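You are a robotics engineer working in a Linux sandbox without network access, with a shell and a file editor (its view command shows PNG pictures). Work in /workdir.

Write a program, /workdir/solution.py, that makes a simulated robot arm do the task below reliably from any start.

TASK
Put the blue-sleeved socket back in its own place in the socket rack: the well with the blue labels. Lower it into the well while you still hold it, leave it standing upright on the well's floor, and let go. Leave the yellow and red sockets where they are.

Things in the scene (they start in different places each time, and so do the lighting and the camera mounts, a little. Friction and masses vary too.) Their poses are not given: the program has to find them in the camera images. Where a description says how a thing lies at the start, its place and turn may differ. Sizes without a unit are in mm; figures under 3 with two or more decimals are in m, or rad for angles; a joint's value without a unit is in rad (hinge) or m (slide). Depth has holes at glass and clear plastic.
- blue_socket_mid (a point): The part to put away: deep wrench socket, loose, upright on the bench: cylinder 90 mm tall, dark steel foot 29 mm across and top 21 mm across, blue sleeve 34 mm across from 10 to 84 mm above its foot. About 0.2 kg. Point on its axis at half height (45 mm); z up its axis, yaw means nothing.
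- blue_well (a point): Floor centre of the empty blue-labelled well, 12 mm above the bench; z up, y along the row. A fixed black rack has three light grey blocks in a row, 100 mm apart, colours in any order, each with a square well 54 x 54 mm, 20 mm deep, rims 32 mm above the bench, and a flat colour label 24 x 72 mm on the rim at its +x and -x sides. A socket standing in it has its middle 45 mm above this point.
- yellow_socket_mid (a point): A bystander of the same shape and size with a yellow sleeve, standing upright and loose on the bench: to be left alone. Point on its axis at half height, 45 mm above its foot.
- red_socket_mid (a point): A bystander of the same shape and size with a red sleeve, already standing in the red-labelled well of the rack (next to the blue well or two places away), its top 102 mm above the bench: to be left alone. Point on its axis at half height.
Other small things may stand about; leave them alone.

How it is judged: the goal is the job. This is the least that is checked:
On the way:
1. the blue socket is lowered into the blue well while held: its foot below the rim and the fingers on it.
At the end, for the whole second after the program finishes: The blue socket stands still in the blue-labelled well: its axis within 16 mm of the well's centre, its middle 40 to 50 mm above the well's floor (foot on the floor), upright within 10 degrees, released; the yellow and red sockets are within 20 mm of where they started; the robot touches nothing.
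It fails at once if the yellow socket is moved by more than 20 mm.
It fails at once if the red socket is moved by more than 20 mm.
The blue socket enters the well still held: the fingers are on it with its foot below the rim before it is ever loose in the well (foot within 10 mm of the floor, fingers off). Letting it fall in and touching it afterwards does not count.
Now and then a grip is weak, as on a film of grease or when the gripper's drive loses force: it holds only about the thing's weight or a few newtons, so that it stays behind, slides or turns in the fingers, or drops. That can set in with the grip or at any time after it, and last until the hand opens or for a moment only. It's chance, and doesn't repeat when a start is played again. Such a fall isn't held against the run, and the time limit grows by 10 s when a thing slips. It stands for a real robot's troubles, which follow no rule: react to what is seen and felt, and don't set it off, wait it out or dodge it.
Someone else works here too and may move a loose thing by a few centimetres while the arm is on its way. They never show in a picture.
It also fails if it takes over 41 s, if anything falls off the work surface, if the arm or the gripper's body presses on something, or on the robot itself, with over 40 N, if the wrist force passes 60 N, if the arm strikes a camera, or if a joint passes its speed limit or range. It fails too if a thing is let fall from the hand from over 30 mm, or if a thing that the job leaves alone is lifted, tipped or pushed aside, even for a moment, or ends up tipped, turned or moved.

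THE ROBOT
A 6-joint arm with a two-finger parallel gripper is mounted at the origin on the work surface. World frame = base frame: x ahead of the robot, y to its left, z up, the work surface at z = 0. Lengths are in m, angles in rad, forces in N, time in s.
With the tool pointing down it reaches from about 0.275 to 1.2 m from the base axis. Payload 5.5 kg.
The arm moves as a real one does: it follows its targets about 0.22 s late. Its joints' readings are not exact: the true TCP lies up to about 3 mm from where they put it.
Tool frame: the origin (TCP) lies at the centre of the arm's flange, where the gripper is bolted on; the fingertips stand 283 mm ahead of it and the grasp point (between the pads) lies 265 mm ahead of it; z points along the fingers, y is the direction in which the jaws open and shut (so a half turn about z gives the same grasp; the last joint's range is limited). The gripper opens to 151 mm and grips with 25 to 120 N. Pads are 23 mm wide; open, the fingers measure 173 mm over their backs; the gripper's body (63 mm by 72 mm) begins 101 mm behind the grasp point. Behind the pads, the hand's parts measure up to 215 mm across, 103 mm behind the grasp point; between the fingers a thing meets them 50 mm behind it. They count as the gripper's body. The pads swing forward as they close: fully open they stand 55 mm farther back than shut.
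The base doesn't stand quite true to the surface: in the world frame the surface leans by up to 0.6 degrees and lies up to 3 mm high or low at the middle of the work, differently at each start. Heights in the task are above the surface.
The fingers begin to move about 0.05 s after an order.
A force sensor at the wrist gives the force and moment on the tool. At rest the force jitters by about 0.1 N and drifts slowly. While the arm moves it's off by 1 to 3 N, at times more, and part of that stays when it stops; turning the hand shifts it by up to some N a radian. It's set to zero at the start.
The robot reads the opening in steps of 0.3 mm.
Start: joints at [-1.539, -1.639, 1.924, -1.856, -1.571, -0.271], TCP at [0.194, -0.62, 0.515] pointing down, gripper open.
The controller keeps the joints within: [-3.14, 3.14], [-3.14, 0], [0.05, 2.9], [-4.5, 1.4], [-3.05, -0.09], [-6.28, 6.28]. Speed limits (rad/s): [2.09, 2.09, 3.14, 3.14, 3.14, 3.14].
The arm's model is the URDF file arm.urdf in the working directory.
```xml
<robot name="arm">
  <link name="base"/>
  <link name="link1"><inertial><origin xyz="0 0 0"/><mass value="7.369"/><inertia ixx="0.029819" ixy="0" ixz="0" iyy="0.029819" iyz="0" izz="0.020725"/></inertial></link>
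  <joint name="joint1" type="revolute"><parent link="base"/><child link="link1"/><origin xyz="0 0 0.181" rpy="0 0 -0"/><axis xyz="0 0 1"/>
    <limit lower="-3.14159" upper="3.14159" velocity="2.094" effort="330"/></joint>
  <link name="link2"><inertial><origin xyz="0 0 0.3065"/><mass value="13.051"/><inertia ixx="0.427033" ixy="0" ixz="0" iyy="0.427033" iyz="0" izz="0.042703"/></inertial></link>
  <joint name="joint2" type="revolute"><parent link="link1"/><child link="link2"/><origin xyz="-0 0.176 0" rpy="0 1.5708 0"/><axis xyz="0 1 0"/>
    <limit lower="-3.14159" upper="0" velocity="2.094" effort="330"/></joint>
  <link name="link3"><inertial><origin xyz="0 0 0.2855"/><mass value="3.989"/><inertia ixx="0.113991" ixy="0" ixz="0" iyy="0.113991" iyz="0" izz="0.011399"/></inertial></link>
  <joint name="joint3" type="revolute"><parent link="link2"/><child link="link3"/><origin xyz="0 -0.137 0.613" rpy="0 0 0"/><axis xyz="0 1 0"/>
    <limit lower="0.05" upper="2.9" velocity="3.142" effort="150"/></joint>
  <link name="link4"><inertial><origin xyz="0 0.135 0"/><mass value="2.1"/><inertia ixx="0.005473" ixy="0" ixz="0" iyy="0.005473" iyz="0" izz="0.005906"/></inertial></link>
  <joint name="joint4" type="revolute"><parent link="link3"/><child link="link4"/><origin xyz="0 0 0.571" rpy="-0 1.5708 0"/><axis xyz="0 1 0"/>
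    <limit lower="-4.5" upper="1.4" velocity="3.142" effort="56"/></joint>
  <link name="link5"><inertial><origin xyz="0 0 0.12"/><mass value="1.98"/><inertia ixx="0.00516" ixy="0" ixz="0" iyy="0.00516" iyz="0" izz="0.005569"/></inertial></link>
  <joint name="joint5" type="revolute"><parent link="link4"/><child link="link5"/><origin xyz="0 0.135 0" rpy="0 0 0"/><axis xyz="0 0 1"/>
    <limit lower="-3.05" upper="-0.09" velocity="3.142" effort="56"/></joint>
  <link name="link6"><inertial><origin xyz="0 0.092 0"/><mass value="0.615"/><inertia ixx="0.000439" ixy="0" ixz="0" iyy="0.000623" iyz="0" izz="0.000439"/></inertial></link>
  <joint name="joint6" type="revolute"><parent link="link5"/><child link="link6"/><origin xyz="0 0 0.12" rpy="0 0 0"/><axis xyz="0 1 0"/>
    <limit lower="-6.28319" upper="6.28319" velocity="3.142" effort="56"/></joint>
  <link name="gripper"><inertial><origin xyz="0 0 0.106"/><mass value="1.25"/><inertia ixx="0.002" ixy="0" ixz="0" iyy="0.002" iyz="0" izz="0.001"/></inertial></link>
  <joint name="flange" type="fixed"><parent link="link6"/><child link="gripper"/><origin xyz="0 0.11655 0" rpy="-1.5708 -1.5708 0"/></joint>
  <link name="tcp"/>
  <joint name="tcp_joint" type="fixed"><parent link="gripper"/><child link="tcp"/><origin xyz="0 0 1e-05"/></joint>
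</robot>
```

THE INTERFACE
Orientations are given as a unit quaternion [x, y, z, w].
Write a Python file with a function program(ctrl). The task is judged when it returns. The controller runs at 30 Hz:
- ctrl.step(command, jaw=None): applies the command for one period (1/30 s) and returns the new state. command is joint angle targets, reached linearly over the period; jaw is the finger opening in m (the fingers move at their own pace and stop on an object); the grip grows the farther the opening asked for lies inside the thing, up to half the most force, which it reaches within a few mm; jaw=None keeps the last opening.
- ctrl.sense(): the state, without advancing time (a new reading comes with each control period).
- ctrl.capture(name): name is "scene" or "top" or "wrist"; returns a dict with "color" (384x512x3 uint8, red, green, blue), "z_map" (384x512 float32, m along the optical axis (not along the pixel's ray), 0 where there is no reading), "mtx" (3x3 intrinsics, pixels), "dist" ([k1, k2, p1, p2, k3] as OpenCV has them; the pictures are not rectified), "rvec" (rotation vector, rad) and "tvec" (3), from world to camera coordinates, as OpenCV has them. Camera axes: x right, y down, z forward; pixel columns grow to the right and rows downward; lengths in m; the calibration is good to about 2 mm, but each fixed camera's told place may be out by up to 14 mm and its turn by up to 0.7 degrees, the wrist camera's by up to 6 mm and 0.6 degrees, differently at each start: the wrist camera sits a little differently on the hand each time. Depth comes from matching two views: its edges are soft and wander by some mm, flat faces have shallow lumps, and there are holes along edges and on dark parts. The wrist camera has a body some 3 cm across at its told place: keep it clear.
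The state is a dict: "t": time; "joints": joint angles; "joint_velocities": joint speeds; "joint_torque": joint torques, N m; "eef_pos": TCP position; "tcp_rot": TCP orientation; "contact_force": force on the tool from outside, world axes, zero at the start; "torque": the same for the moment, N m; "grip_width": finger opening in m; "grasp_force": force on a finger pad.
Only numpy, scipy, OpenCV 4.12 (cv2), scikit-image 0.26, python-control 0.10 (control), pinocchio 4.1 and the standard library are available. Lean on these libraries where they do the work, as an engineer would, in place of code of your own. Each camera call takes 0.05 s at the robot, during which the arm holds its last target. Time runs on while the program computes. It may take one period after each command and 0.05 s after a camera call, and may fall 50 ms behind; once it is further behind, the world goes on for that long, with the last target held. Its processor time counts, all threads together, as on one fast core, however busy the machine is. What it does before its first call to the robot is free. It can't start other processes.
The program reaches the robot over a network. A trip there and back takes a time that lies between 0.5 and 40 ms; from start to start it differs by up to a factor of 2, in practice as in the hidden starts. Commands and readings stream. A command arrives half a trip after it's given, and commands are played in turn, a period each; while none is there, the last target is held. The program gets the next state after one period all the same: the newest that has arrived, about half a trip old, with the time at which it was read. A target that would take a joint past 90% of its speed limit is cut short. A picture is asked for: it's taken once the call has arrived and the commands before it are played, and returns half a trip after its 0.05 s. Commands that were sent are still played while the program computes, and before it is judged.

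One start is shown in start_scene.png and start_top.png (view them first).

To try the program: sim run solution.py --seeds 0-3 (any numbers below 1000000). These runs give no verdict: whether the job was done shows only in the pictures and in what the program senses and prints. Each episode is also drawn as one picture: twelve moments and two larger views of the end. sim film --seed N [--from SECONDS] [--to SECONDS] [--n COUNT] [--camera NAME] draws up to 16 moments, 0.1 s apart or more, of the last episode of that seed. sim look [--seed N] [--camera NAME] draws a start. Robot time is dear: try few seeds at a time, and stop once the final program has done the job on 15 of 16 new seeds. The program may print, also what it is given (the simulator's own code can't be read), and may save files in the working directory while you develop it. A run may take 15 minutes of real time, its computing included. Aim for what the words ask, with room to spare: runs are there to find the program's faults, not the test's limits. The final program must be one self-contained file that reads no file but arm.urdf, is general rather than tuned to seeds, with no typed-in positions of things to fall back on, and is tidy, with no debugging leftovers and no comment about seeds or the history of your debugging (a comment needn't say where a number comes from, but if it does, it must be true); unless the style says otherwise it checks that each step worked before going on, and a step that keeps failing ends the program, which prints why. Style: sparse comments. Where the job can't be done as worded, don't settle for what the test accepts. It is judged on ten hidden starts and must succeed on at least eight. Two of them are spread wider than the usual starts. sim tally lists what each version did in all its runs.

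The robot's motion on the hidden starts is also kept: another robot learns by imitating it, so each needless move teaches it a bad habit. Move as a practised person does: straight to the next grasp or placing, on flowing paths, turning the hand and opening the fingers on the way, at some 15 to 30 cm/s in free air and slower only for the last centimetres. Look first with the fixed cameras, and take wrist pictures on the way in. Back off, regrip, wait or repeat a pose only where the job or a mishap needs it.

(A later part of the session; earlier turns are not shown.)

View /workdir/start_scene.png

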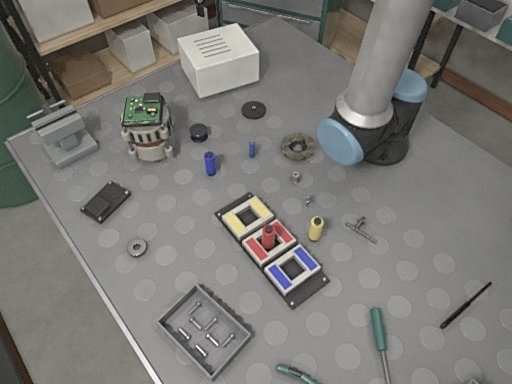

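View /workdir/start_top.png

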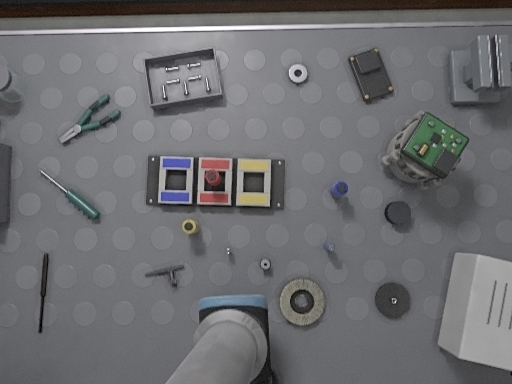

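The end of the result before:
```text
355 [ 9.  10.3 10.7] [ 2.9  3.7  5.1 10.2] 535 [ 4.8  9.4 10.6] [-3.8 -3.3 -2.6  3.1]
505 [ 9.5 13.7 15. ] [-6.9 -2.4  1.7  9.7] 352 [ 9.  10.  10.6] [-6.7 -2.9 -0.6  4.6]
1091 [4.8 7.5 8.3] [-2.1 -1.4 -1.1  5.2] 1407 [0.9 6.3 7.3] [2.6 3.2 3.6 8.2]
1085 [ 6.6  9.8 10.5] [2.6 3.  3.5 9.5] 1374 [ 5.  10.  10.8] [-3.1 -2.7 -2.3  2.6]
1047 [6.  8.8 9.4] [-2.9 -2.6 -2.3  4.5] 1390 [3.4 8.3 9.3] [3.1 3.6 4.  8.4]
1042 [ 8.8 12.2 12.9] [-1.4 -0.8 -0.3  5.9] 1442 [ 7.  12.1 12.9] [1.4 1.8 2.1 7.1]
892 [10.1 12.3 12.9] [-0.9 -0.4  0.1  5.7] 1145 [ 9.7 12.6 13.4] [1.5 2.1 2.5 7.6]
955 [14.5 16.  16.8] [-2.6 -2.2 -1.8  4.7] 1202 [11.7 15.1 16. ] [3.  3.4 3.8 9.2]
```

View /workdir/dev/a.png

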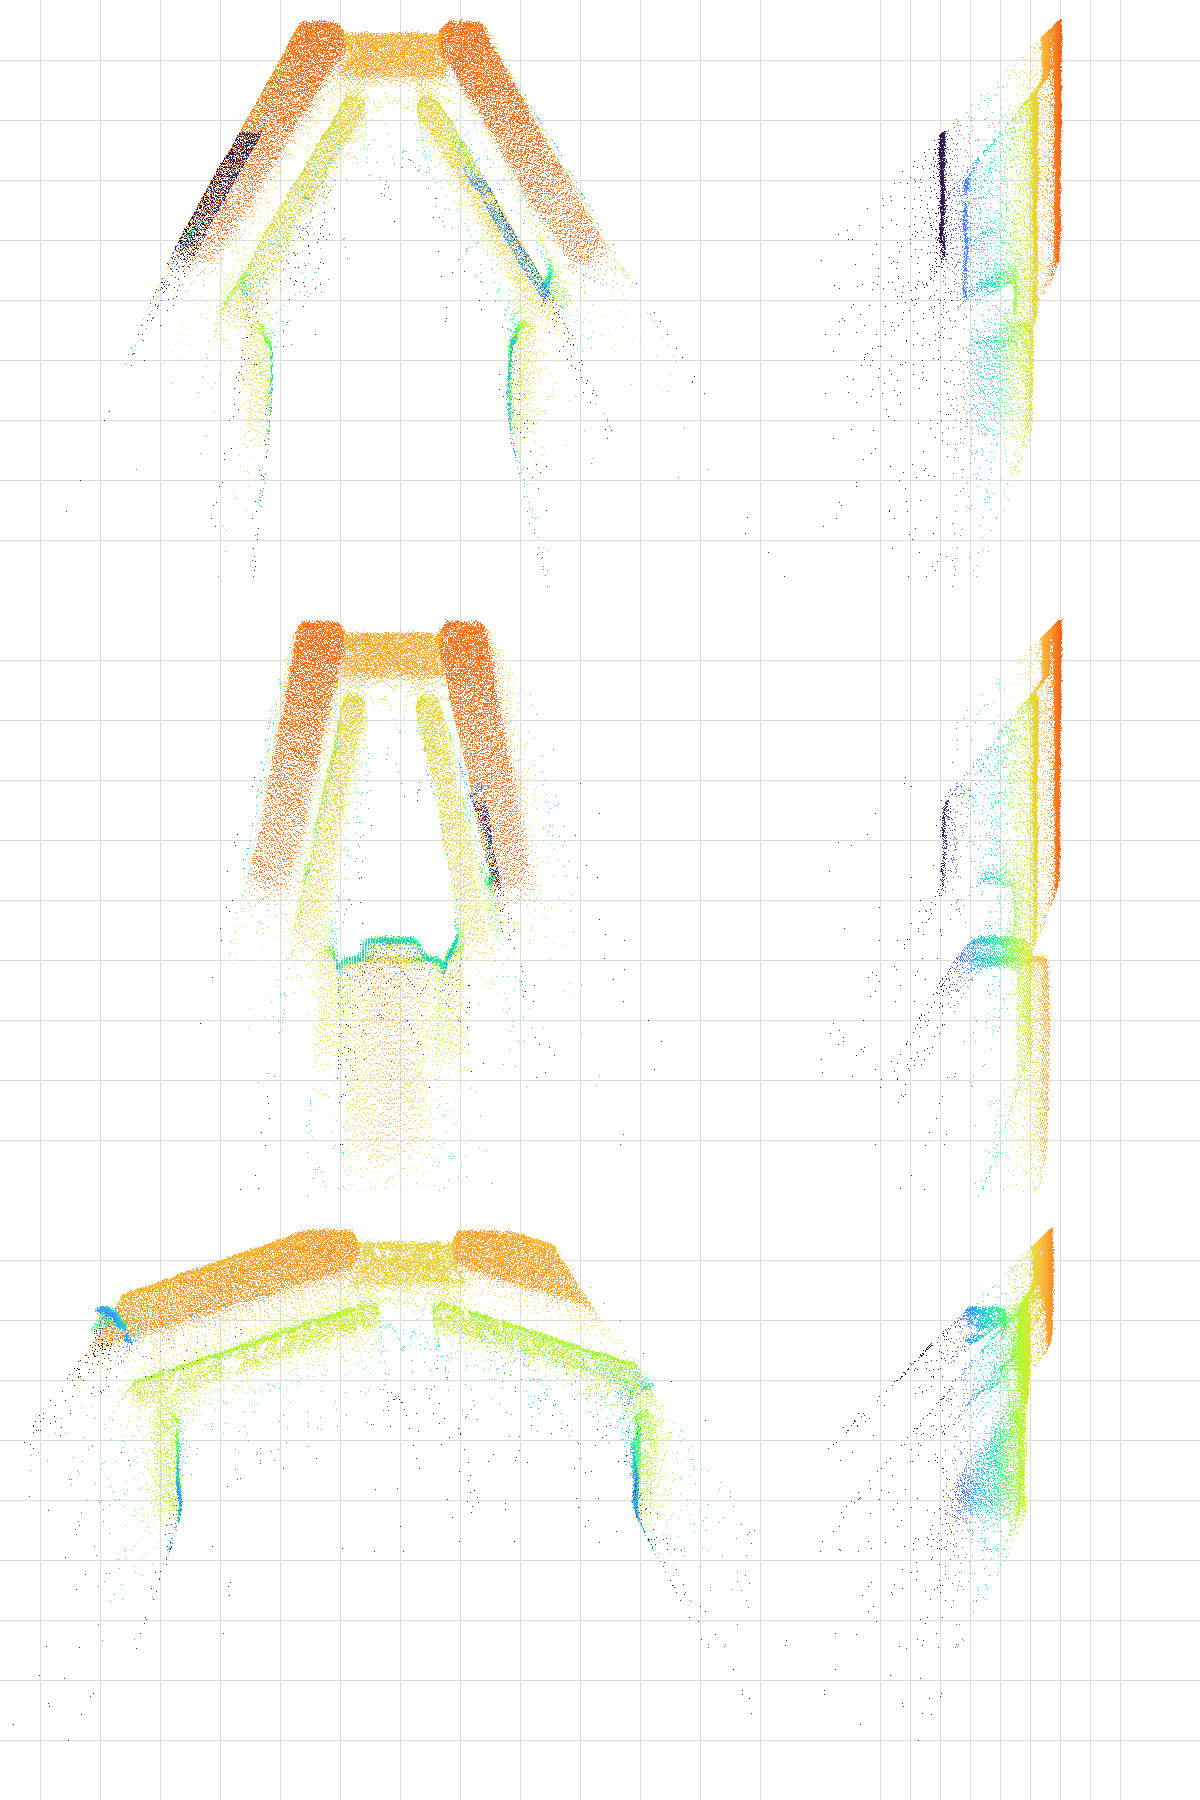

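```bash
cd /workdir; cat > dev/v5.py <<'E'
import pickle,sys,cv2,numpy as np,glob
from scipy.spatial.transform import Rotation as Ro
np.set_printoptions(precision=1,suppress=True,linewidth=200)
for d in (pickle.load(open(f,'rb')) for f in sorted(glob.glob('dev/g_*'))):
    s,c=d['s'],d['wrist']
    R=cv2.Rodrigues(c['rvec'])[0];K=c['mtx']
    u,v=np.meshgrid(np.arange(512),np.arange(384));z=c['z_map']
    W=(np.stack([(u-K[0,2])/K[0,0]*z,(v-K[1,2])/K[0,0]*z,z],-1)-c['tvec'])@R
    P=(W-s['eef_pos'])@Ro.from_quat(s['tcp_rot']).as_matrix()*1000
    Q=P[(z>0)&(P[...,2]<250)]
    o=[]
    for sg in(-1,1):
        k=(abs(Q[:,1]*sg-55)<10)&(abs(Q[:,0])<20)&(Q[:,2]>155)&(Q[:,2]<185)
        o.append(np.percentile(Q[k,2],[10,30,50]))
    print(np.mean(o,0),'box',np.median(W[130:170,260:300,2]))
E
python3 dev/v5.py
cat > solution.py <<'E'
"""Put the blue socket into the blue-labelled well of the socket rack."""
from collections import namedtuple
from pathlib import Path

import cv2
import numpy as np
import pinocchio as pin
from scipy.optimize import least_squares
from scipy.special import expit

DT = 1 / 30
UP = np.array([0.0, 0.0, 1.0])

GRASP_POINT = 0.265
FINGERTIP = 0.283
FINGER_LINK = 0.080
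PAD_HALF_WIDTH = 0.0115
OPEN_LINK_Z = 0.167
JAW_OPENINGS = (0.076, 0.054)
JAW_GRIP = 0.024
HELD_WIDTH = (0.028, 0.037)

RADIUS = 0.017
HALF_SLEEVE = 0.037
FOOT = 0.047  # distances along the socket are from the middle of its sleeve
TOP = 0.043
GRIP_AT = 0.012

RIM_HEIGHT = 0.032
WELL_DEPTH = 0.020
LABEL_OFFSET = 0.043
LABEL_HALF = np.array([0.012, 0.036])

SPEED = 0.27
ACCELERATION = 0.55
CLEARANCE = 0.022
LOOK_INTERVAL = 0.45
CAPTURE_GAP = 0.07
CONTACT_FORCE = 4.5
COLLISION_FORCE = 20.0
ATTEMPTS = 4

Socket = namedtuple("Socket", "centre axis")
Well = namedtuple("Well", "rim yaw error")
Move = namedtuple("Move", "shift turn start duration ramp")


class Mishap(Exception):
    """A step went wrong and the job must be taken up again from a fresh look."""


def unit(v):
    return v / np.linalg.norm(v)


def angle_between(a, b):
    return np.arccos(np.clip(a @ b, -1, 1))


def rotation_onto(a, b):
    return pin.Quaternion.FromTwoVectors(a, b).matrix()


def disc(radius):
    return cv2.getStructuringElement(cv2.MORPH_ELLIPSE, (2 * radius + 1,) * 2)


def grow(mask, radius):
    return cv2.dilate(mask.astype(np.uint8), disc(radius)) > 0


def thin(items, count):
    return items[::max(1, len(items) // count)]


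def fingertip(width):
    return FINGERTIP - FINGER_LINK + np.sqrt(FINGER_LINK ** 2 - width ** 2 / 4)


def foot(socket):
    return socket.centre - FOOT * socket.axis


# ---------------------------------------------------------------- perception

class View:
    """A picture as world points, with a mask of the sleeve's and labels' blue."""

    ray_tables = {}

    def __init__(self, name, shot):
        self.name = name
        self.depth = shot["z_map"]
        self.focal = shot["mtx"][0, 0]
        self.rotation = cv2.Rodrigues(shot["rvec"])[0].T
        self.origin = -self.rotation @ shot["tvec"]
        if name not in self.ray_tables:
            k1, k2, _, _, k3 = shot["dist"]
            grid = np.indices(self.depth.shape, np.float32)[::-1].transpose(1, 2, 0)
            xy = (grid - shot["mtx"][:2, 2]) / np.diag(shot["mtx"])[:2]
            r2 = xy[..., :1] ** 2 + xy[..., 1:] ** 2
            xy /= 1 + r2 * (k1 + r2 * (k2 + r2 * k3))
            self.ray_tables[name] = np.dstack([xy, np.ones_like(r2)]).astype(np.float32)
        self.rays = self.ray_tables[name]
        self.valid = self.depth > 0
        step = cv2.morphologyEx(self.depth, cv2.MORPH_GRADIENT, np.ones((3, 3)))
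        self.solid = self.valid & (step < 0.045 * self.depth)
        smooth = cv2.GaussianBlur(shot["color"], (3, 3), 0.6)
        self.hue, self.saturation, value = cv2.split(cv2.cvtColor(smooth, cv2.COLOR_RGB2HSV))
        self.blue = (self.hue > 113) & (self.hue < 127) & (self.saturation > 65) & (value > 25)
        self.hand = np.zeros_like(self.valid)
        local = cv2.multiply(self.rays, cv2.merge([self.depth] * 3))
        self.points = cv2.transform(local, np.c_[self.rotation, self.origin])

    def shift(self, offset):
        self.origin = self.origin + offset
        self.points = cv2.transform(self.points, np.c_[np.eye(3), offset])

    def level(self):
        """Measure a fixed camera's heights from the bench."""
        points = self.points[::6, ::6][self.valid[::6, ::6]]
        design = np.c_[points[:, :2], np.ones(len(points))]
        plane = np.zeros(3)
        for band in (0.04, 0.015, 0.006):
            near = np.abs(points[:, 2] - design @ plane) < band
            plane = np.linalg.lstsq(design[near], points[near, 2], rcond=None)[0]
        self.points[..., 2] -= self.points[..., :2] @ plane[:2] + plane[2]
        self.origin[2] -= self.origin[:2] @ plane[:2] + plane[2]

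    def attach(self, grasp_point, rotation):
        """Note the hand's pose in a wrist picture and the pixels it and its load cover."""
        self.grasp_point, self.tool_rotation = grasp_point, rotation
        self.in_tool = cv2.transform(self.points, np.c_[rotation.T, -rotation.T @ grasp_point])
        x, y, z = cv2.split(self.in_tool)
        self.hand = grow(self.valid & (z < 0.02) & (np.abs(x) < 0.04) & (np.abs(y) < 0.12), 5)

    def project(self, points):
        local = (points - self.origin) @ self.rotation
        return local[..., :2] / local[..., 2:]

    def window(self, centre, radius):
        """Mask of the pixels whose rays pass within about `radius` of a point."""
        local = (centre - self.origin) @ self.rotation
        offset = np.abs(self.rays[..., :2] * np.float32(local[2]) - local[:2].astype(np.float32))
        return (offset[..., 0] < radius) & (offset[..., 1] < radius)

    def blobs(self, mask, min_area):
        """(area, points) of each connected patch of a mask."""
        count, labels, stats, _ = cv2.connectedComponentsWithStats(mask.astype(np.uint8))
        for i in range(1, count):
            if stats[i, cv2.CC_STAT_AREA] > 20:
                patch = labels == i
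                area = np.sum((self.depth[patch] / self.focal) ** 2)
                if area > min_area:
                    yield area, self.points[patch].astype(float)


def wrist_camera_error(view, width):
    """How far, in the tool frame, the wrist camera misplaces the fully open fingers."""
    x, y, z = view.in_tool[view.valid].T
    z = z + GRASP_POINT
    errors = []
    for side in (-1, 1):
        pad = (np.abs(z - fingertip(width) + 0.019) < 0.011) & (np.abs(x) < 0.025)
        pad &= np.abs(side * y - width / 2 - 0.005) < 0.016
        link = (np.abs(side * y - 0.055) < 0.01) & (np.abs(x) < 0.02)
        link &= np.abs(z - OPEN_LINK_Z) < 0.014
        if min(pad.sum(), link.sum()) < 100:
            return np.zeros(3)
        errors.append([np.percentile(x[pad], 92) - PAD_HALF_WIDTH,
                       side * np.percentile(side * y[pad], 30),
                       np.median(z[link]) - OPEN_LINK_Z])
    return np.clip(np.mean(errors, axis=0), -0.008, 0.008)


def label_distance(xy, centre, yaw):
    """Signed distance from the nearer of a well's two labels."""
    c, s = np.cos(yaw), np.sin(yaw)
    local = np.abs((xy - centre) @ np.array([[c, -s], [s, c]]))
    return np.maximum(np.abs(local[:, 0] - LABEL_OFFSET) - LABEL_HALF[0], local[:, 1] - LABEL_HALF[1])


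def fit_well(view, guess):
    """Fit the two blue labels to a picture; None if too little of them is seen."""
    height = view.points[..., 2] - guess.rim[2]
    region = view.window(guess.rim, 0.075 + guess.error)
    region &= ~view.hand & ~grow(view.valid & (height > 0.016), 3)
    on_label = region & view.blue & view.valid & (height > -0.014)
    if on_label.sum() < 60:
        return None
    rim_z = np.median(view.points[on_label, 2])
    pixels = thin(np.flatnonzero(region), 5000)
    rays = view.rays.reshape(-1, 3)[pixels] @ view.rotation.T
    reach = (rim_z - view.origin[2]) / rays[:, 2]
    xy = view.origin[:2] + rays[:, :2] * reach[:, None]
    blue = view.blue.ravel()[pixels]
    pose = np.r_[guess.rim[:2], guess.yaw]
    for blur in (0.006, 0.002, 0.0008)[guess.error < 0.01:]:
        near = label_distance(xy, pose[:2], pose[2]) < 6 * blur
        if near.sum() < 30:
            return None
        pose = least_squares(
            lambda p: expit(-label_distance(xy[near], p[:2], p[2]) / blur) - blue[near],
            pose, x_scale=[1, 1, 20], method="lm", xtol=1e-4, ftol=1e-3, max_nfev=40).x
    distance = label_distance(xy, pose[:2], pose[2])
    inside = distance < 0
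    cell = (reach / view.focal) ** 2 * region.sum() / len(pixels)
    seen = cell[inside].sum() / (8 * LABEL_HALF.prod())
    wrong = np.sum((inside != blue) & (distance < 0.008)) / max(inside.sum(), 1)
    if seen < 0.45 or wrong > 0.3 or np.linalg.norm(pose[:2] - guess.rim[:2]) > guess.error + 0.015:
        return None
    return Well(np.r_[pose[:2], rim_z], pose[2], 0.005 if view.name == "wrist" else 0.03)


def find_well(view):
    flat = view.blue & view.valid & (np.abs(view.points[..., 2] - RIM_HEIGHT) < 0.012)
    xy = view.points[flat][:, :2]
    guesses = []
    for _, points in view.blobs(flat, 6e-4):
        middle = points[:, :2].mean(axis=0)
        across = np.linalg.eigh(np.cov(points[:, :2].T))[1][:, 0]
        yaw = np.arctan2(across[1], across[0])
        for centre in (middle + LABEL_OFFSET * across, middle - LABEL_OFFSET * across):
            votes = np.sum(label_distance(xy, centre, yaw) < 0.003)
            guesses.append((votes, Well(np.r_[centre, RIM_HEIGHT], yaw, 0.01)))
    return fit_well(view, max(guesses, key=lambda g: g[0])[1]) if guesses else None


def find_sleeve(view, well):
    """Points of the largest blue patch that is not one of the well's labels."""
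    mask = view.blue & view.valid
    points = view.points[mask]
    band, margin = (0.006, well.error) if view.name == "wrist" else (0.013, 0.03)
    label = np.abs(points[:, 2] - well.rim[2]) < band + well.error / 6
    label &= label_distance(points[:, :2], well.rim[:2], well.yaw) < margin
    mask[mask] = ~label & (points[:, 2] > -0.02) & (points[:, 2] < 0.3)
    blobs = list(view.blobs(mask, 2.5e-4))
    return max(blobs, key=lambda b: b[0])[1] if blobs else None


def standing_guess(points):
    top = np.percentile(points[:, 2], 85)
    xy = points[points[:, 2] > top - 0.012, :2].mean(axis=0)
    return Socket(np.r_[xy, top - HALF_SLEEVE], UP)


def lying_guess(points, view):
    middle = points.mean(axis=0)
    axis = np.linalg.eigh(np.cov(points.T))[1][:, 2]
    return Socket(middle + 0.7 * RADIUS * unit(middle - view.origin), axis)


def cylindrical(points, socket):
    offset = points - socket.centre
    along = offset @ socket.axis
    return along, np.sqrt(np.maximum(np.einsum("ij,ij->i", offset, offset) - along ** 2, 0))


def sleeve_distance(points, socket):
    along, radial = cylindrical(points, socket)
    return np.maximum(radial - RADIUS, np.abs(along) - HALF_SLEEVE)


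def fit_socket(view, socket, width):
    """Fit the sleeve to its depth and its blue outline. Returns (socket, quality)."""
    region = view.window(socket.centre, 0.065)
    pixels = np.flatnonzero(region & view.solid)
    points = view.points.reshape(-1, 3)[pixels].astype(float)
    blue = view.blue.ravel()[pixels]
    x, y, z = view.in_tool.reshape(-1, 3)[pixels].T
    finger = (np.abs(np.abs(y) - width / 2 - 0.005) < 0.008) & (np.abs(x) < 0.015) & (z < 0.022)
    angles = np.linspace(0, 2 * np.pi, 24, endpoint=False)
    circle = np.c_[np.cos(angles), np.sin(angles)]
    scale = np.linalg.norm(socket.centre - view.origin)

    for reach in (0.014, 0.005):
        distance = sleeve_distance(points, socket)
        along, _ = cylindrical(points, socket)
        sleeve = blue & (np.abs(distance) < reach) & ~finger
        if sleeve.sum() < 40:
            return socket, 0.0
        core = np.zeros_like(region)
        core.flat[pixels[sleeve]] = True
        outline = (view.rays[grow(core, 5) & view.blue][:, :2] @ circle.T).max(axis=0)
        # Glare takes the colour from the sleeve's side, so that is picked by shape as well.
        side = (np.abs(distance) < 0.003) & (np.abs(along) < HALF_SLEEVE - 0.005) & ~finger
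        surface = thin(points[sleeve | side], 250)
        basis = rotation_onto(UP, socket.axis)
        rings = np.vstack([np.c_[RADIUS * circle, np.full(24, end * HALF_SLEEVE)] for end in (-1, 1)])

        def posed(p, start=socket.centre):
            frame = basis @ pin.exp3(np.array([p[3], p[4], 0.0]) / 40)
            return Socket(start + p[:3] / 1000, frame[:, 2]), frame

        def residuals(p):
            model, frame = posed(p)
            extent = (view.project(model.centre + rings @ frame.T) @ circle.T).max(axis=0)
            return 1000 * np.r_[sleeve_distance(surface, model),
                                np.tile((extent - outline) * scale, 4), 1e-4 * p[3:]]

        socket = posed(least_squares(residuals, np.zeros(5), loss="cauchy", f_scale=200 * reach,
                                     x_scale=5.0, ftol=2e-3, max_nfev=12).x)[0]

    distance = sleeve_distance(points, socket)
    near = blue & ~finger & (distance < 0.012)
    good = near & (np.abs(distance) < 0.0025)
    area = np.sum((view.depth.ravel()[pixels[good]] / view.focal) ** 2)
    return socket, good.sum() / max(near.sum(), 1) * min(1.0, area / 3e-4)


def foot_first(view, socket):
    """Point the axis from the long, thick steel foot to the short, thin top."""
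    if abs(socket.axis[2]) > 0.9:
        return Socket(socket.centre, socket.axis * np.sign(socket.axis[2]))
    points = view.points[view.window(socket.centre, 0.07) & view.valid & ~view.blue]
    along, radial = cylindrical(points, socket)

    def support(along):
        foot_end = (along < -HALF_SLEEVE - 0.001) & (along > -FOOT) & (np.abs(radial - 0.0145) < 0.0015)
        top_end = (along > HALF_SLEEVE + 0.001) & (along < TOP) & (np.abs(radial - 0.0105) < 0.0015)
        return foot_end.sum() + top_end.sum()

    return socket if support(along) >= support(-along) else Socket(socket.centre, -socket.axis)


class HeightMap:
    """Heights of everything on the bench but the blue socket."""

    CELL = 0.005
    CORNER = np.array([-0.2, -1.0])
    SHAPE = (300, 400)

    def __init__(self):
        self.heights = np.zeros(self.SHAPE, np.float32)

    def cells(self, points):
        index = ((points[..., :2] - self.CORNER) / self.CELL).astype(int)
        index = np.clip(index, 0, np.array(self.SHAPE) - 1)
        return index[..., 0], index[..., 1]

    def add(self, points):
        np.maximum.at(self.heights, self.cells(points), points[:, 2])

    def update(self, view, socket):
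        stride = 3 if view.name == "wrist" else 1
        points = view.points[::stride, ::stride][(view.solid & ~view.hand)[::stride, ::stride]]
        along, radial = cylindrical(points, socket)
        slack = 0.008 if view.name == "wrist" else 0.016
        keep = (radial > RADIUS + slack) | (np.abs(along) > FOOT + slack)
        keep &= (points[:, 2] < 0.24) & (np.hypot(points[:, 0], points[:, 1]) > 0.28)
        self.heights[self.cells(points[keep])] = -0.01
        self.add(points[keep])

    def lowest(self, positions, offsets, margin):
        """Lowest height at each position at which a body's points all stay above the map."""
        grown = cv2.dilate(self.heights, disc(round(margin / self.CELL)))
        return (grown[self.cells(positions[..., None, :] + offsets)] - offsets[..., 2]).max(axis=-1)


def hand_outline(width):
    """Points on the fingers, links, body, camera and wrist, from the grasp point."""
    tip, inner = fingertip(width), width / 2
    sections = [(0.0115, inner, tip), (0.0115, inner + 0.011, tip), (0.0115, inner + 0.012, tip - 0.025),
                (0.013, inner + 0.02, tip - 0.05), (0.021, inner + 0.032, tip - 0.066),
                (0.021, inner / 2 + 0.032, 0.17), (0.032, 0.036, 0.164), (0.032, 0.012, 0.164),
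                (0.04, 0.04, 0.11), (0.04, 0.04, 0.05), (0.06, 0.06, 0.0), (0.06, 0.02, 0.0),
                (0.09, 0.09, -0.08), (0.09, 0.03, -0.08)]
    points = [(i * x, j * y, z) for x, y, z in sections for i in (-1, 1) for j in (-1, 1)]
    points += [(x, y, 0.08) for x in (0.07, 0.11) for y in (-0.035, 0.005)]
    return np.array(points) - GRASP_POINT * UP


# -------------------------------------------------------------------- motion

def timing(distance, speed=SPEED):
    """Duration and ramp time of a smooth move."""
    ramp = np.clip(np.sqrt(distance / ACCELERATION), 0.12, max(speed / ACCELERATION, 0.25))
    return max(2 * ramp, distance / speed + ramp), ramp


def progress(t, duration, ramp):
    """Share of a move done at time t: cosine speed ramps around a steady cruise."""
    def travelled(t):
        rising = np.clip(t, 0, ramp)
        return (rising - ramp / np.pi * np.sin(np.pi * rising / ramp)) / 2 + np.maximum(t - ramp, 0)
    return (travelled(t) - travelled(t - duration + ramp)) / (duration - ramp)


class Arm:
    """Drives the grasp point along a sum of overlapping smooth moves."""

    def __init__(self, ctrl):
        self.model = pin.buildModelFromUrdf(str(find_urdf()))
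        self.data = self.model.createData()
        self.tcp = self.model.getFrameId("tcp")
        self.ctrl = ctrl
        self.state = ctrl.sense()
        self.joints = np.array(self.state["joints"])
        self.clock = 0.0
        self.jaw = None
        self.holding = False
        self.camera_mount = None
        self.camera_error = np.zeros(3)
        self.stop()

    def measured(self):
        rotation = pin.Quaternion(np.array(self.state["tcp_rot"])).matrix()
        return self.state["eef_pos"] + GRASP_POINT * rotation[:, 2], rotation

    def pose(self, t=np.inf):
        position, rotation = self.anchor
        for move in self.moves:
            share = progress(min(t - move.start, move.duration), move.duration, move.ramp)
            position = position + share * move.shift
            rotation = pin.exp3(share * move.turn) @ rotation
        return position, rotation

    def stop(self, at=None):
        self.anchor = at or self.measured()
        self.moves = []

    def add(self, shift, turn=np.zeros(3), delay=0.0, speed=SPEED, times=None):
        distance = max(np.linalg.norm(shift), 0.25 * np.linalg.norm(turn))
        self.moves.append(Move(shift, turn, self.clock + delay, *(times or timing(distance, speed))))

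    def steer(self, position, rotation):
        """Bend the path under way so that it ends at a new pose."""
        end, end_rotation = self.pose()
        turn = pin.log3(rotation @ end_rotation.T)
        if np.linalg.norm(position - end) > 0.0005 or np.linalg.norm(turn) > 0.01:
            self.add(position - end, turn)

    def remaining(self):
        return max([move.start + move.duration - self.clock for move in self.moves] + [0.0])

    def solve(self, position, rotation):
        joints = self.joints.copy()
        for _ in range(4):
            jacobian = pin.computeFrameJacobian(self.model, self.data, joints, self.tcp,
                                                pin.LOCAL_WORLD_ALIGNED)
            frame = pin.updateFramePlacement(self.model, self.data, self.tcp)
            error = np.r_[position - GRASP_POINT * rotation[:, 2] - frame.translation,
                          pin.log3(rotation @ frame.rotation.T)]
            joints += np.linalg.solve(jacobian.T @ jacobian + 1e-5 * np.eye(6), jacobian.T @ error)
        return np.clip(joints, self.model.lowerPositionLimit + 0.03, self.model.upperPositionLimit - 0.03)

    def step(self, dt=DT):
        self.clock += dt
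        limit = 0.8 * DT * self.model.velocityLimit
        change = self.solve(*self.pose(self.clock)) - self.joints
        self.joints = self.joints + change / max(1.0, np.max(np.abs(change) / limit))
        self.state = self.ctrl.step(self.joints, jaw=self.jaw)
        if self.holding and self.state["grip_width"] < HELD_WIDTH[0]:
            self.holding = False
            self.stop(self.pose(self.clock))
            raise Mishap("the socket slipped out of the fingers")

    def run(self, seconds):
        end = self.clock + seconds
        while self.clock < end - DT / 2:
            self.step()
            if np.linalg.norm(self.state["contact_force"]) > COLLISION_FORCE:
                self.back_off()
                raise Mishap("the hand bumped into something")

    def back_off(self):
        push = unit(self.state["contact_force"])
        self.stop()
        self.add(0.004 * push + 0.006 * UP)
        while self.remaining():
            self.step()

    def finish(self):
        self.run(self.remaining())
        for _ in range(15):
            if np.linalg.norm(self.measured()[0] - self.pose()[0]) < 0.0015:
                break
            self.run(DT)

    def set_jaw(self, opening):
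        self.jaw = opening
        widths = []
        while len(widths) < 6 or (abs(widths[-1] - widths[-3]) > 0.0005 and len(widths) < 40):
            self.step()
            widths.append(self.state["grip_width"])

    def look(self, name):
        # The target stands still during a capture: leading it before and after keeps the arm flowing.
        if self.remaining():
            self.step(DT + CAPTURE_GAP / 2)
            self.clock += CAPTURE_GAP / 2
        view = View(name, self.ctrl.capture(name))
        if name != "wrist":
            view.level()
            return view
        if self.camera_mount is None:
            position, rotation = self.measured()
            self.camera_mount = rotation.T @ (view.origin - position), rotation.T @ view.rotation
            view.attach(position, rotation)
            self.camera_error = wrist_camera_error(view, self.state["grip_width"])
        rotation = view.rotation @ self.camera_mount[1].T
        position = view.origin - rotation @ self.camera_mount[0]
        view.shift(-rotation @ self.camera_error)
        view.attach(position, rotation)
        return view


def find_urdf():
    here = Path("arm.urdf")
    return here if here.exists() else Path(__file__).with_name("arm.urdf")


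def swung(position, rotation, goal):
    """The hand's orientation at the goal if only the base turned it."""
    swing = np.arctan2(goal[1], goal[0]) - np.arctan2(position[1], position[0])
    return pin.exp3(swing * UP) @ rotation


# ----------------------------------------------------------------------- job

class Job:
    def __init__(self, ctrl):
        self.arm = Arm(ctrl)
        self.map = HeightMap()
        self.well = None
        self.socket = None
        self.in_hand = None
        self.lowered_in = False

    def survey(self):
        for name in ("top", "scene"):
            view = self.arm.look(name)
            self.well = find_well(view)
            points = find_sleeve(view, self.well) if self.well else None
            if points is not None:
                self.socket = standing_guess(points)
                self.map.update(view, self.socket)
                self.map.update(self.arm.look("wrist"), self.socket)
                return
        raise Mishap("the fixed cameras do not show the blue socket and the blue well")

    def observe(self, keep_direction=True):
        """Update socket, well and map from a wrist picture; False if it shows no socket."""
        view = self.arm.look("wrist")
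        width = self.arm.state["grip_width"]
        self.well = fit_well(view, self.well) or self.well
        expected = self.socket
        if self.arm.holding:
            expected = Socket(view.grasp_point + view.tool_rotation @ self.in_hand.centre,
                              view.tool_rotation @ self.in_hand.axis)
        socket, quality = fit_socket(view, expected, width)
        points = find_sleeve(view, self.well) if quality < 0.85 else None
        if points is not None:
            for guess in (standing_guess(points), lying_guess(points, view)):
                if quality < 0.85:
                    socket, quality = max((socket, quality), fit_socket(view, guess, width),
                                          key=lambda fit: fit[1])
        if quality < 0.7:
            return False
        agreement = socket.axis @ expected.axis
        if keep_direction and abs(agreement) > 0.5:
            socket = Socket(socket.centre, socket.axis * np.sign(agreement))
        else:
            socket = foot_first(view, socket)
        self.map.update(view, socket)
        steady = expected.axis if self.arm.holding or expected.axis[2] < 0.99 else UP
        if angle_between(socket.axis, steady) < 0.07:
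            socket = Socket(socket.centre, steady)
        self.socket = socket
        if self.arm.holding:
            self.in_hand = Socket(view.tool_rotation.T @ (socket.centre - view.grasp_point),
                                  view.tool_rotation.T @ socket.axis)
        return True

    def mark_yellow_socket(self):
        """It may have been moved where the wrist camera did not see it."""
        view = self.arm.look("scene")
        yellow = view.valid & (np.abs(view.hue.astype(int) - 24) < 8) & (view.saturation > 80)
        yellow &= (view.points[..., 2] > 0.05) & (view.points[..., 2] < 0.1)
        for _, points in view.blobs(yellow, 2e-4):
            points[:, 2] = FOOT + TOP
            self.map.add(points.astype(np.float32))

    def crowding(self, positions, rotations, width):
        """For each hand pose, how far it must rise to clear things, and a cost for tight fits."""
        offsets = hand_outline(width) @ rotations.transpose(0, 2, 1)
        rise, near_rise = (np.maximum(self.map.lowest(positions, offsets, margin) + 0.004
                                      - positions[:, 2], 0) for margin in (0.005, 0.02))
        wrist = positions - 0.38 * rotations[:, :, 2]
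        cramped = np.maximum(0.34 - np.hypot(wrist[:, 0], wrist[:, 1]), 0)
        return rise, 300 * np.maximum(rise - 0.013, 0) + 1.5 * (near_rise > rise + 0.01) + 60 * cramped

    def choose_grasp(self, preferred):
        """Hand pose and opening. A fallen socket is taken at a slant, so that it can be stood up."""
        axis = self.socket.axis
        point = self.socket.centre + GRIP_AT * axis
        standing = axis[2] > 0.9
        if standing:
            aligned = rotation_onto(preferred[:, 2], -axis) @ preferred
            rotations = [pin.exp3(roll * axis) @ aligned for roll in np.radians(np.arange(-90, 91, 15))]
        else:
            across = unit(np.cross(axis, UP))
            lean = np.arccos(axis[2])
            rotations = []
            for share in (0.5, 0.35, 0.65):
                z = -pin.exp3(share * lean * across) @ axis
                rotations += [np.c_[np.cross(y, z), y, z] for y in (across, -across)]
        rotations = np.array(rotations)
        cost = np.array([np.linalg.norm(pin.log3(r @ preferred.T)) for r in rotations])
        if not standing:
            cost = 0.3 * cost + 0.3 * (np.arange(len(cost)) > 1)
        options = []
        for rank, width in enumerate(JAW_OPENINGS):
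            positions = np.tile(point, (len(rotations), 1))
            rise, tight = self.crowding(positions, rotations, width)
            shut_rise, _ = self.crowding(positions, rotations, 2 * RADIUS)
            rise = np.minimum(np.maximum(rise, shut_rise), 0.013)
            total = cost + tight + 0.9 * rank
            i = np.argmin(total)
            options.append((total[i], point + rise[i] * UP, rotations[i], width))
        return min(options, key=lambda option: option[0])[1:]

    def choose_placing(self, preferred):
        """Hand pose that stands the held socket on the middle of the well's floor."""
        upright = rotation_onto(preferred @ self.in_hand.axis, UP) @ preferred
        turns = np.radians(np.arange(-180, 180, 15))
        rotations = np.array([pin.exp3(turn * UP) @ upright for turn in turns])
        positions = self.well.rim - WELL_DEPTH * UP - rotations @ foot(self.in_hand)
        rise, tight = self.crowding(positions, rotations, JAW_OPENINGS[1])
        i = np.argmin(np.abs(turns) + tight + 100 * rise)
        return positions[i], rotations[i]

    def travel(self, goal, goal_rotation, width):
        """Start one flowing move: up as far as need be, across, and down to the goal."""
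        arm = self.arm
        start, rotation = arm.pose()
        across = (goal - start) * [1, 1, 0]
        turn = pin.log3(goal_rotation @ rotation.T)
        length = max(np.linalg.norm(across), 0.25 * np.linalg.norm(turn))
        duration, ramp = timing(length)
        times = np.linspace(0, duration, 40)
        shares = progress(times, duration, ramp)
        body = hand_outline(width)
        if arm.holding:
            rim = RADIUS * np.array([[1, 0, 0], [-1, 0, 0], [0, 1, 0], [0, -1, 0]])
            rim = rim @ rotation_onto(UP, self.in_hand.axis).T
            body = np.vstack([body, foot(self.in_hand) + rim, self.in_hand.centre + rim])
        offsets = np.array([body @ (pin.exp3(share * turn) @ rotation).T for share in shares])
        floor = self.map.lowest(start + shares[:, None] * across, offsets, 0.03) + CLEARANCE
        floor[shares * length < 0.003] = -np.inf
        floor[(1 - shares) * length < 0.003] = -np.inf
        top = max(start[2], goal[2], floor.max())

        delay = 0.0
        if top > start[2] + 0.001:
            arm.add((top - start[2]) * UP)
        while delay < 2 and any(arm.pose(arm.clock + delay + t)[0][2] < low - 0.002
                                for t, low in zip(times[:20], floor)):
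            delay += 0.1
        arm.add(across, turn, delay, times=(duration, ramp))

        drop = top - goal[2]
        least, drop_ramp = timing(drop, 0.2)
        for begin in np.arange(0.25 * duration, duration + 0.05, 0.05):
            length = max(least, duration + 0.1 - begin)
            if np.all(top - drop * progress(times - begin, length, drop_ramp) >= floor - 0.002):
                break
        arm.add(-drop * UP, delay=delay + begin, times=(length, drop_ramp))

    def home_in(self, aim):
        """Correct the move under way from wrist pictures until it is about to end."""
        arm, blind = self.arm, 0
        for _ in range(16):
            wait = arm.remaining() - 0.4
            arm.run(wait if wait < 1.4 * LOOK_INTERVAL else max(LOOK_INTERVAL, wait - 1.5 * (1 + arm.holding)))
            seen = self.observe()
            if seen:
                arm.steer(*aim())
            if arm.remaining() < 0.38:
                if seen and (not arm.holding or self.well.error < 0.01):
                    return
                blind += 1
                if blind > 3:
                    break
        raise Mishap("the wrist camera gave no steady view of the " + ("well" if arm.holding else "socket"))

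    def pick(self):
        arm = self.arm
        grasp, rotation, arm.jaw = self.choose_grasp(swung(*arm.pose(), self.socket.centre))

        def aim():
            nonlocal grasp, rotation
            grasp, rotation, arm.jaw = self.choose_grasp(rotation)
            top = self.socket.centre[2] + TOP * abs(self.socket.axis[2]) + RADIUS * (self.socket.axis[2] < 0.9)
            return np.r_[grasp[:2], top + 0.05], rotation

        hover, _ = aim()
        here, here_rotation = arm.pose()
        straddling = np.linalg.norm((grasp - here)[:2]) < 0.008 and here[2] < hover[2]
        if not (straddling and np.linalg.norm(pin.log3(rotation @ here_rotation.T)) < 0.15):
            self.travel(hover, rotation, arm.jaw)
            self.home_in(aim)
        arm.add(grasp - arm.pose()[0], pin.log3(rotation @ arm.pose()[1].T), speed=0.13)
        for wait in (0.25, 0.45):
            arm.run(wait)
            planned = grasp
            if self.observe():
                aim()
                if np.linalg.norm(grasp - planned) > 0.012:
                    arm.stop()
                    raise Mishap("the socket moved as the hand came down")
                arm.steer(grasp, rotation)
        arm.finish()
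        arm.jaw = JAW_GRIP
        arm.step()
        self.mark_yellow_socket()
        arm.set_jaw(JAW_GRIP)
        if not HELD_WIDTH[0] < arm.state["grip_width"] < HELD_WIDTH[1]:
            raise Mishap("the fingers did not close on the sleeve")
        position, rotation = arm.measured()
        self.in_hand = Socket(rotation.T @ (self.socket.centre - position) * [1, 0, 1],
                              rotation.T @ self.socket.axis)
        self.lowered_in = False
        arm.holding = True

    def lift(self):
        arm = self.arm
        gripped, resting_height = self.in_hand, self.socket.centre[2]
        arm.add((RIM_HEIGHT + CLEARANCE) * UP)
        arm.run(0.4)
        if self.observe() and np.linalg.norm(self.in_hand.centre - gripped.centre) > 0.006:
            arm.stop()
            arm.run(0.3)
            self.observe()
            if self.socket.centre[2] > resting_height + 0.002:
                self.lower(self.socket.centre[2] - resting_height)
            arm.holding = False
            raise Mishap("the socket slid in the fingers as it was lifted")

    def lower(self, distance):
        """Go down by about `distance`, the last of it creeping, until something is touched."""
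        arm = self.arm
        quick = max(distance - 0.003, 0.0)
        arm.add(-quick * UP, speed=0.08)
        arm.add(-0.011 * UP, delay=max(arm.remaining() - 0.25, 0), speed=0.012)
        forces = [arm.state["contact_force"][2]]
        end = arm.clock + arm.remaining() + 0.3
        while arm.clock < end:
            arm.step()
            position, rotation = arm.measured()
            if (position + rotation @ foot(self.in_hand))[2] < self.well.rim[2] - 0.004:
                self.lowered_in = self.in_well(position + rotation @ foot(self.in_hand))
            forces.append(arm.state["contact_force"][2])
            if forces[-1] - np.median(forces[-15:]) > CONTACT_FORCE:
                arm.stop((position + 0.0005 * UP, arm.pose()[1]))
                return

    def in_well(self, point):
        return np.linalg.norm((point - self.well.rim)[:2]) < 0.014

    def seated(self):
        sole = foot(self.socket)
        return (self.in_well(sole) and self.socket.axis[2] > np.cos(np.radians(7))
                and abs(sole[2] - self.well.rim[2] + WELL_DEPTH) < 0.005)

    def place(self):
        arm = self.arm
        above = WELL_DEPTH + CLEARANCE
        _, rotation = self.choose_placing(swung(*arm.pose(), self.well.rim))

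        def aim():
            nonlocal rotation
            position, rotation = self.choose_placing(rotation)
            return position + above * UP, rotation

        self.travel(*aim(), 2 * RADIUS)
        self.home_in(aim)
        self.lower(above)
        if self.observe() and not self.seated():
            raise Mishap("the socket did not reach the well's floor upright")
        self.let_go()
        arm.add(0.075 * UP, speed=0.2)
        arm.run(arm.remaining())
        if not (self.observe() and self.seated()):
            raise Mishap("the socket is not standing in the well")

    def let_go(self):
        self.arm.holding = False
        self.arm.set_jaw(JAW_OPENINGS[1])

    def find_again(self):
        """Find a socket that was lost, moved or dropped, once it lies still."""
        arm = self.arm
        self.let_go()
        arm.finish()
        last, moved_over = None, 0
        for _ in range(12):
            if self.observe(keep_direction=False):
                good_view = self.socket.axis[2] > 0.9 or moved_over
                if last is not None and np.linalg.norm(self.socket.centre - last) < 0.002:
                    if good_view:
                        return
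                    self.look_down_on(self.socket.centre)
                    moved_over += 1
                last = self.socket.centre
            elif moved_over < 3:
                self.look_down_on(self.search())
                moved_over += 1
            arm.run(0.15)
        raise Mishap("the blue socket cannot be found at rest")

    def search(self):
        for name in ("top", "scene"):
            points = find_sleeve(self.arm.look(name), self.well)
            if points is not None:
                self.socket = standing_guess(points)
                break
        return self.socket.centre

    def look_down_on(self, point):
        position, rotation = self.arm.pose()
        rotation = rotation_onto(rotation[:, 2], -UP) @ rotation
        if position[2] < 0.14:
            self.arm.add((0.14 - position[2]) * UP)
            self.arm.run(self.arm.remaining() - 0.2)
        self.travel(np.r_[point[:2] - 0.07 * rotation[:2, 0], 0.16], rotation, JAW_OPENINGS[1])
        self.arm.finish()

    def attempt(self, first):
        if self.socket is None or self.well is None:
            self.survey()
        elif not first and not self.arm.holding:
            self.find_again()
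            if self.lowered_in and self.seated():
                self.arm.add(0.04 * UP)
                return
        if not self.arm.holding:
            self.pick()
            self.lift()
        self.place()


def program(ctrl):
    job = Job(ctrl)
    for attempt in range(ATTEMPTS):
        try:
            job.attempt(first=attempt == 0)
            job.arm.finish()
            print("Done: the blue socket stands in the blue well.")
            return
        except Mishap as mishap:
            print(f"{job.arm.state['t']:.1f} s: {mishap}")
    print(f"Stopped: the job failed {ATTEMPTS} times.")
E
cat > dev/off.py <<'E'
import sys,pickle,glob,time;sys.path.insert(0,'.')
from solution import *
np.set_printoptions(precision=4,suppress=True,linewidth=200)
cv2.setNumThreads(1)
class C:
    def __init__(s,d):s.d=d
    def sense(s):return s.d['s']
    def capture(s,n):return s.d[n]
ds=[pickle.load(open(f,'rb')) for f in sorted(glob.glob('dev/g_*'))]
for d in ds:
    j=Job(C(d));t=time.process_time();j.survey();print(round(time.process_time()-t,3),j.well,j.socket.centre,j.arm.camera_error)
    v=j.arm.look('scene');w=find_well(v);print('   scene',w,standing_guess(find_sleeve(v,w)).centre)
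j=Job(C(ds[1]));j.survey()
log,pics=pickle.load(open(sorted(glob.glob('dev/r_*'))[0],'rb'))
for i,(n,s0,s1,p) in enumerate(pics):
    if n!='wrist':continue
    j.arm.ctrl.d={'wrist':p};j.arm.state=s1
    if i==12:
        po,R=j.arm.measured();j.in_hand=Socket(R.T@(j.socket.centre-po),R.T@UP);j.arm.holding=True
    t=time.process_time();ok=j.observe();t=time.process_time()-t
    so,q=fit_socket(j.arm.look('wrist'),j.socket,s1['grip_width'])
    print(i,ok,round(t,3),j.socket.centre,so.axis,round(q,2),j.well.rim,round(j.well.yaw,3),j.in_hand and j.in_hand.centre)
E
OMP_NUM_THREADS=1 python3 dev/off.py
```

```text
[161.  167.7 170.1] box 0.13555727079373797
[163.5 166.5 168.7] box 0.14776483549224884
[163.4 166.3 168.3] box 0.14372281531999248
[162.4 165.4 167.2] box 0.13830940555979648
[167.7 172.3 174.5] box 0.14250173483272213
[167.3 170.9 173.2] box 0.13345283629195953
0.325 Well(rim=array([0.5986, 0.0839, 0.0314]), yaw=np.float64(2.9353646300262017), error=0.03) [0.4376 0.1932 0.0469] [-0.0038  0.0021  0.0024]
   scene Well(rim=array([0.5841, 0.0984, 0.0347]), yaw=np.float64(2.9423797668529845), error=0.03) [0.4276 0.203  0.0442]
0.119 Well(rim=array([0.5479, 0.1242, 0.0326]), yaw=np.float64(-2.9152046986482314), error=0.03) [ 0.5027 -0.1161  0.0501] [-0.0009 -0.003   0.0015]
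   scene Well(rim=array([0.5636, 0.107 , 0.033 ]), yaw=np.float64(-2.9109540702407033), error=0.03) [ 0.5187 -0.1312  0.0404]
0.073 Well(rim=array([ 0.592 , -0.2053,  0.0315]), yaw=np.float64(2.8868129251567183), error=0.03) [0.5183 0.0042 0.0494] [-0.0022  0.0029  0.0011]
   scene Well(rim=array([ 0.5729, -0.2041,  0.031 ]), yaw=np.float64(2.8920019793259097), error=0.03) [0.5002 0.0086 0.0451]
0.072 Well(rim=array([ 0.6286, -0.0246,  0.0311]), yaw=np.float64(-3.1146299542803204), error=0.03) [ 0.4824 -0.1382  0.0498] [0.0014 0.0011 0.0003]
   scene Well(rim=array([ 0.6316, -0.0124,  0.0308]), yaw=np.float64(-3.0945348278133507), error=0.03) [ 0.4882 -0.124   0.0424]
0.076 Well(rim=array([ 0.6188, -0.0944,  0.0318]), yaw=np.float64(2.9208960111927658), error=0.03) [ 0.4717 -0.2546  0.0499] [0.0016 0.001  0.0074]
   scene Well(rim=array([ 0.6188, -0.098 ,  0.0344]), yaw=np.float64(2.933192181200782), error=0.03) [ 0.4792 -0.2557  0.041 ]
0.076 Well(rim=array([0.6296, 0.2525, 0.0313]), yaw=np.float64(3.027430940712957), error=0.03) [0.5073 0.1286 0.0493] [0.0048 0.0026 0.006 ]
   scene Well(rim=array([0.6288, 0.2479, 0.0307]), yaw=np.float64(3.0394218524124454), error=0.03) [0.5126 0.1261 0.0426]
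1 False 0.097 [ 0.5027 -0.1161  0.0501] [0. 0. 1.] 0.0 [0.5479 0.1242 0.0326] -2.915 None
2 False 0.012 [ 0.5027 -0.1161  0.0501] [0. 0. 1.] 0.0 [0.5479 0.1242 0.0326] -2.915 None
3 True 0.035 [ 0.5099 -0.1388  0.0536] [ 0.0177 -0.0158  0.9997] 0.91 [0.5479 0.1242 0.0326] -2.915 None
4 True 0.072 [ 0.5079 -0.1357  0.0547] [ 0.0084 -0.1276  0.9918] 0.85 [0.5479 0.1242 0.0326] -2.915 None
5 True 0.049 [ 0.5044 -0.1392  0.0543] [0.1498 0.0475 0.9876] 0.86 [0.5574 0.1046 0.0391] -2.919 None
6 True 0.033 [ 0.5039 -0.1393  0.0551] [0.1744 0.0771 0.9817] 0.89 [0.5575 0.1043 0.039 ] -2.923 None
7 True 0.037 [ 0.5069 -0.1385  0.0533] [0.0923 0.0141 0.9956] 0.91 [0.5576 0.1039 0.0389] -2.925 None
8 True 0.037 [ 0.507  -0.1393  0.0534] [0.0981 0.0515 0.9938] 0.92 [0.5576 0.1039 0.0389] -2.925 None
9 True 0.038 [ 0.5076 -0.1392  0.0529] [0.0631 0.0121 0.9979] 0.92 [0.5576 0.1039 0.0389] -2.925 None
10 True 0.031 [ 0.5078 -0.1387  0.0525] [0.0406 0.0051 0.9992] 0.92 [0.5576 0.1039 0.0389] -2.925 None
11 True 0.03 [ 0.5077 -0.1385  0.0524] [ 0.0314 -0.0015  0.9995] 0.93 [0.5576 0.1039 0.0389] -2.925 None
12 True 0.032 [ 0.5086 -0.1356  0.0524] [0.0352 0.0009 0.9994] 0.95 [0.5576 0.1039 0.0389] -2.925 [-0.0006  0.0005  0.01  ]
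13 True 0.041 [ 0.5077 -0.1354  0.0811] [0.0502 0.0075 0.9987] 0.94 [0.5576 0.1039 0.0389] -2.925 [-0.0009  0.0007  0.01  ]
14 True 0.038 [ 0.508  -0.1356  0.1643] [0.059  0.0103 0.9982] 0.95 [0.5576 0.1041 0.0389] -2.924 [-0.001   0.0006  0.0098]
15 True 0.037 [ 0.5074 -0.1349  0.1798] [ 0.0635 -0.0014  0.998 ] 0.94 [0.5576 0.1041 0.039 ] -2.921 [-0.0011  0.0002  0.0099]
16 True 0.038 [ 0.5123 -0.1054  0.1797] [ 0.0477 -0.0119  0.9988] 0.93 [0.5577 0.1043 0.0389] -2.919 [-0.001  -0.      0.0101]
17 True 0.037 [0.5301 0.0062 0.1797] [0.0201 0.0032 0.9998] 0.9 [0.5576 0.105  0.0386] -2.923 [-0.0008  0.      0.0101]
18 True 0.037 [0.5451 0.1073 0.1798] [ 0.0279 -0.0018  0.9996] 0.95 [0.5576 0.1055 0.0382] -2.923 [-0.0007  0.0002  0.01  ]
19 True 0.04 [0.5475 0.1238 0.1616] [ 0.0277 -0.0104  0.9996] 0.94 [0.5576 0.1061 0.0381] -2.927 [-0.0007  0.0002  0.0101]
20 True 0.041 [0.5472 0.124  0.1142] [ 0.0341 -0.01    0.9994] 0.95 [0.5578 0.1057 0.0379] -2.923 [-0.0008  0.0001  0.0101]
21 True 0.039 [0.5472 0.1234 0.1048] [ 0.0381 -0.0019  0.9993] 0.95 [0.5578 0.1058 0.0378] -2.927 [-0.0007  0.0007  0.01  ]
```

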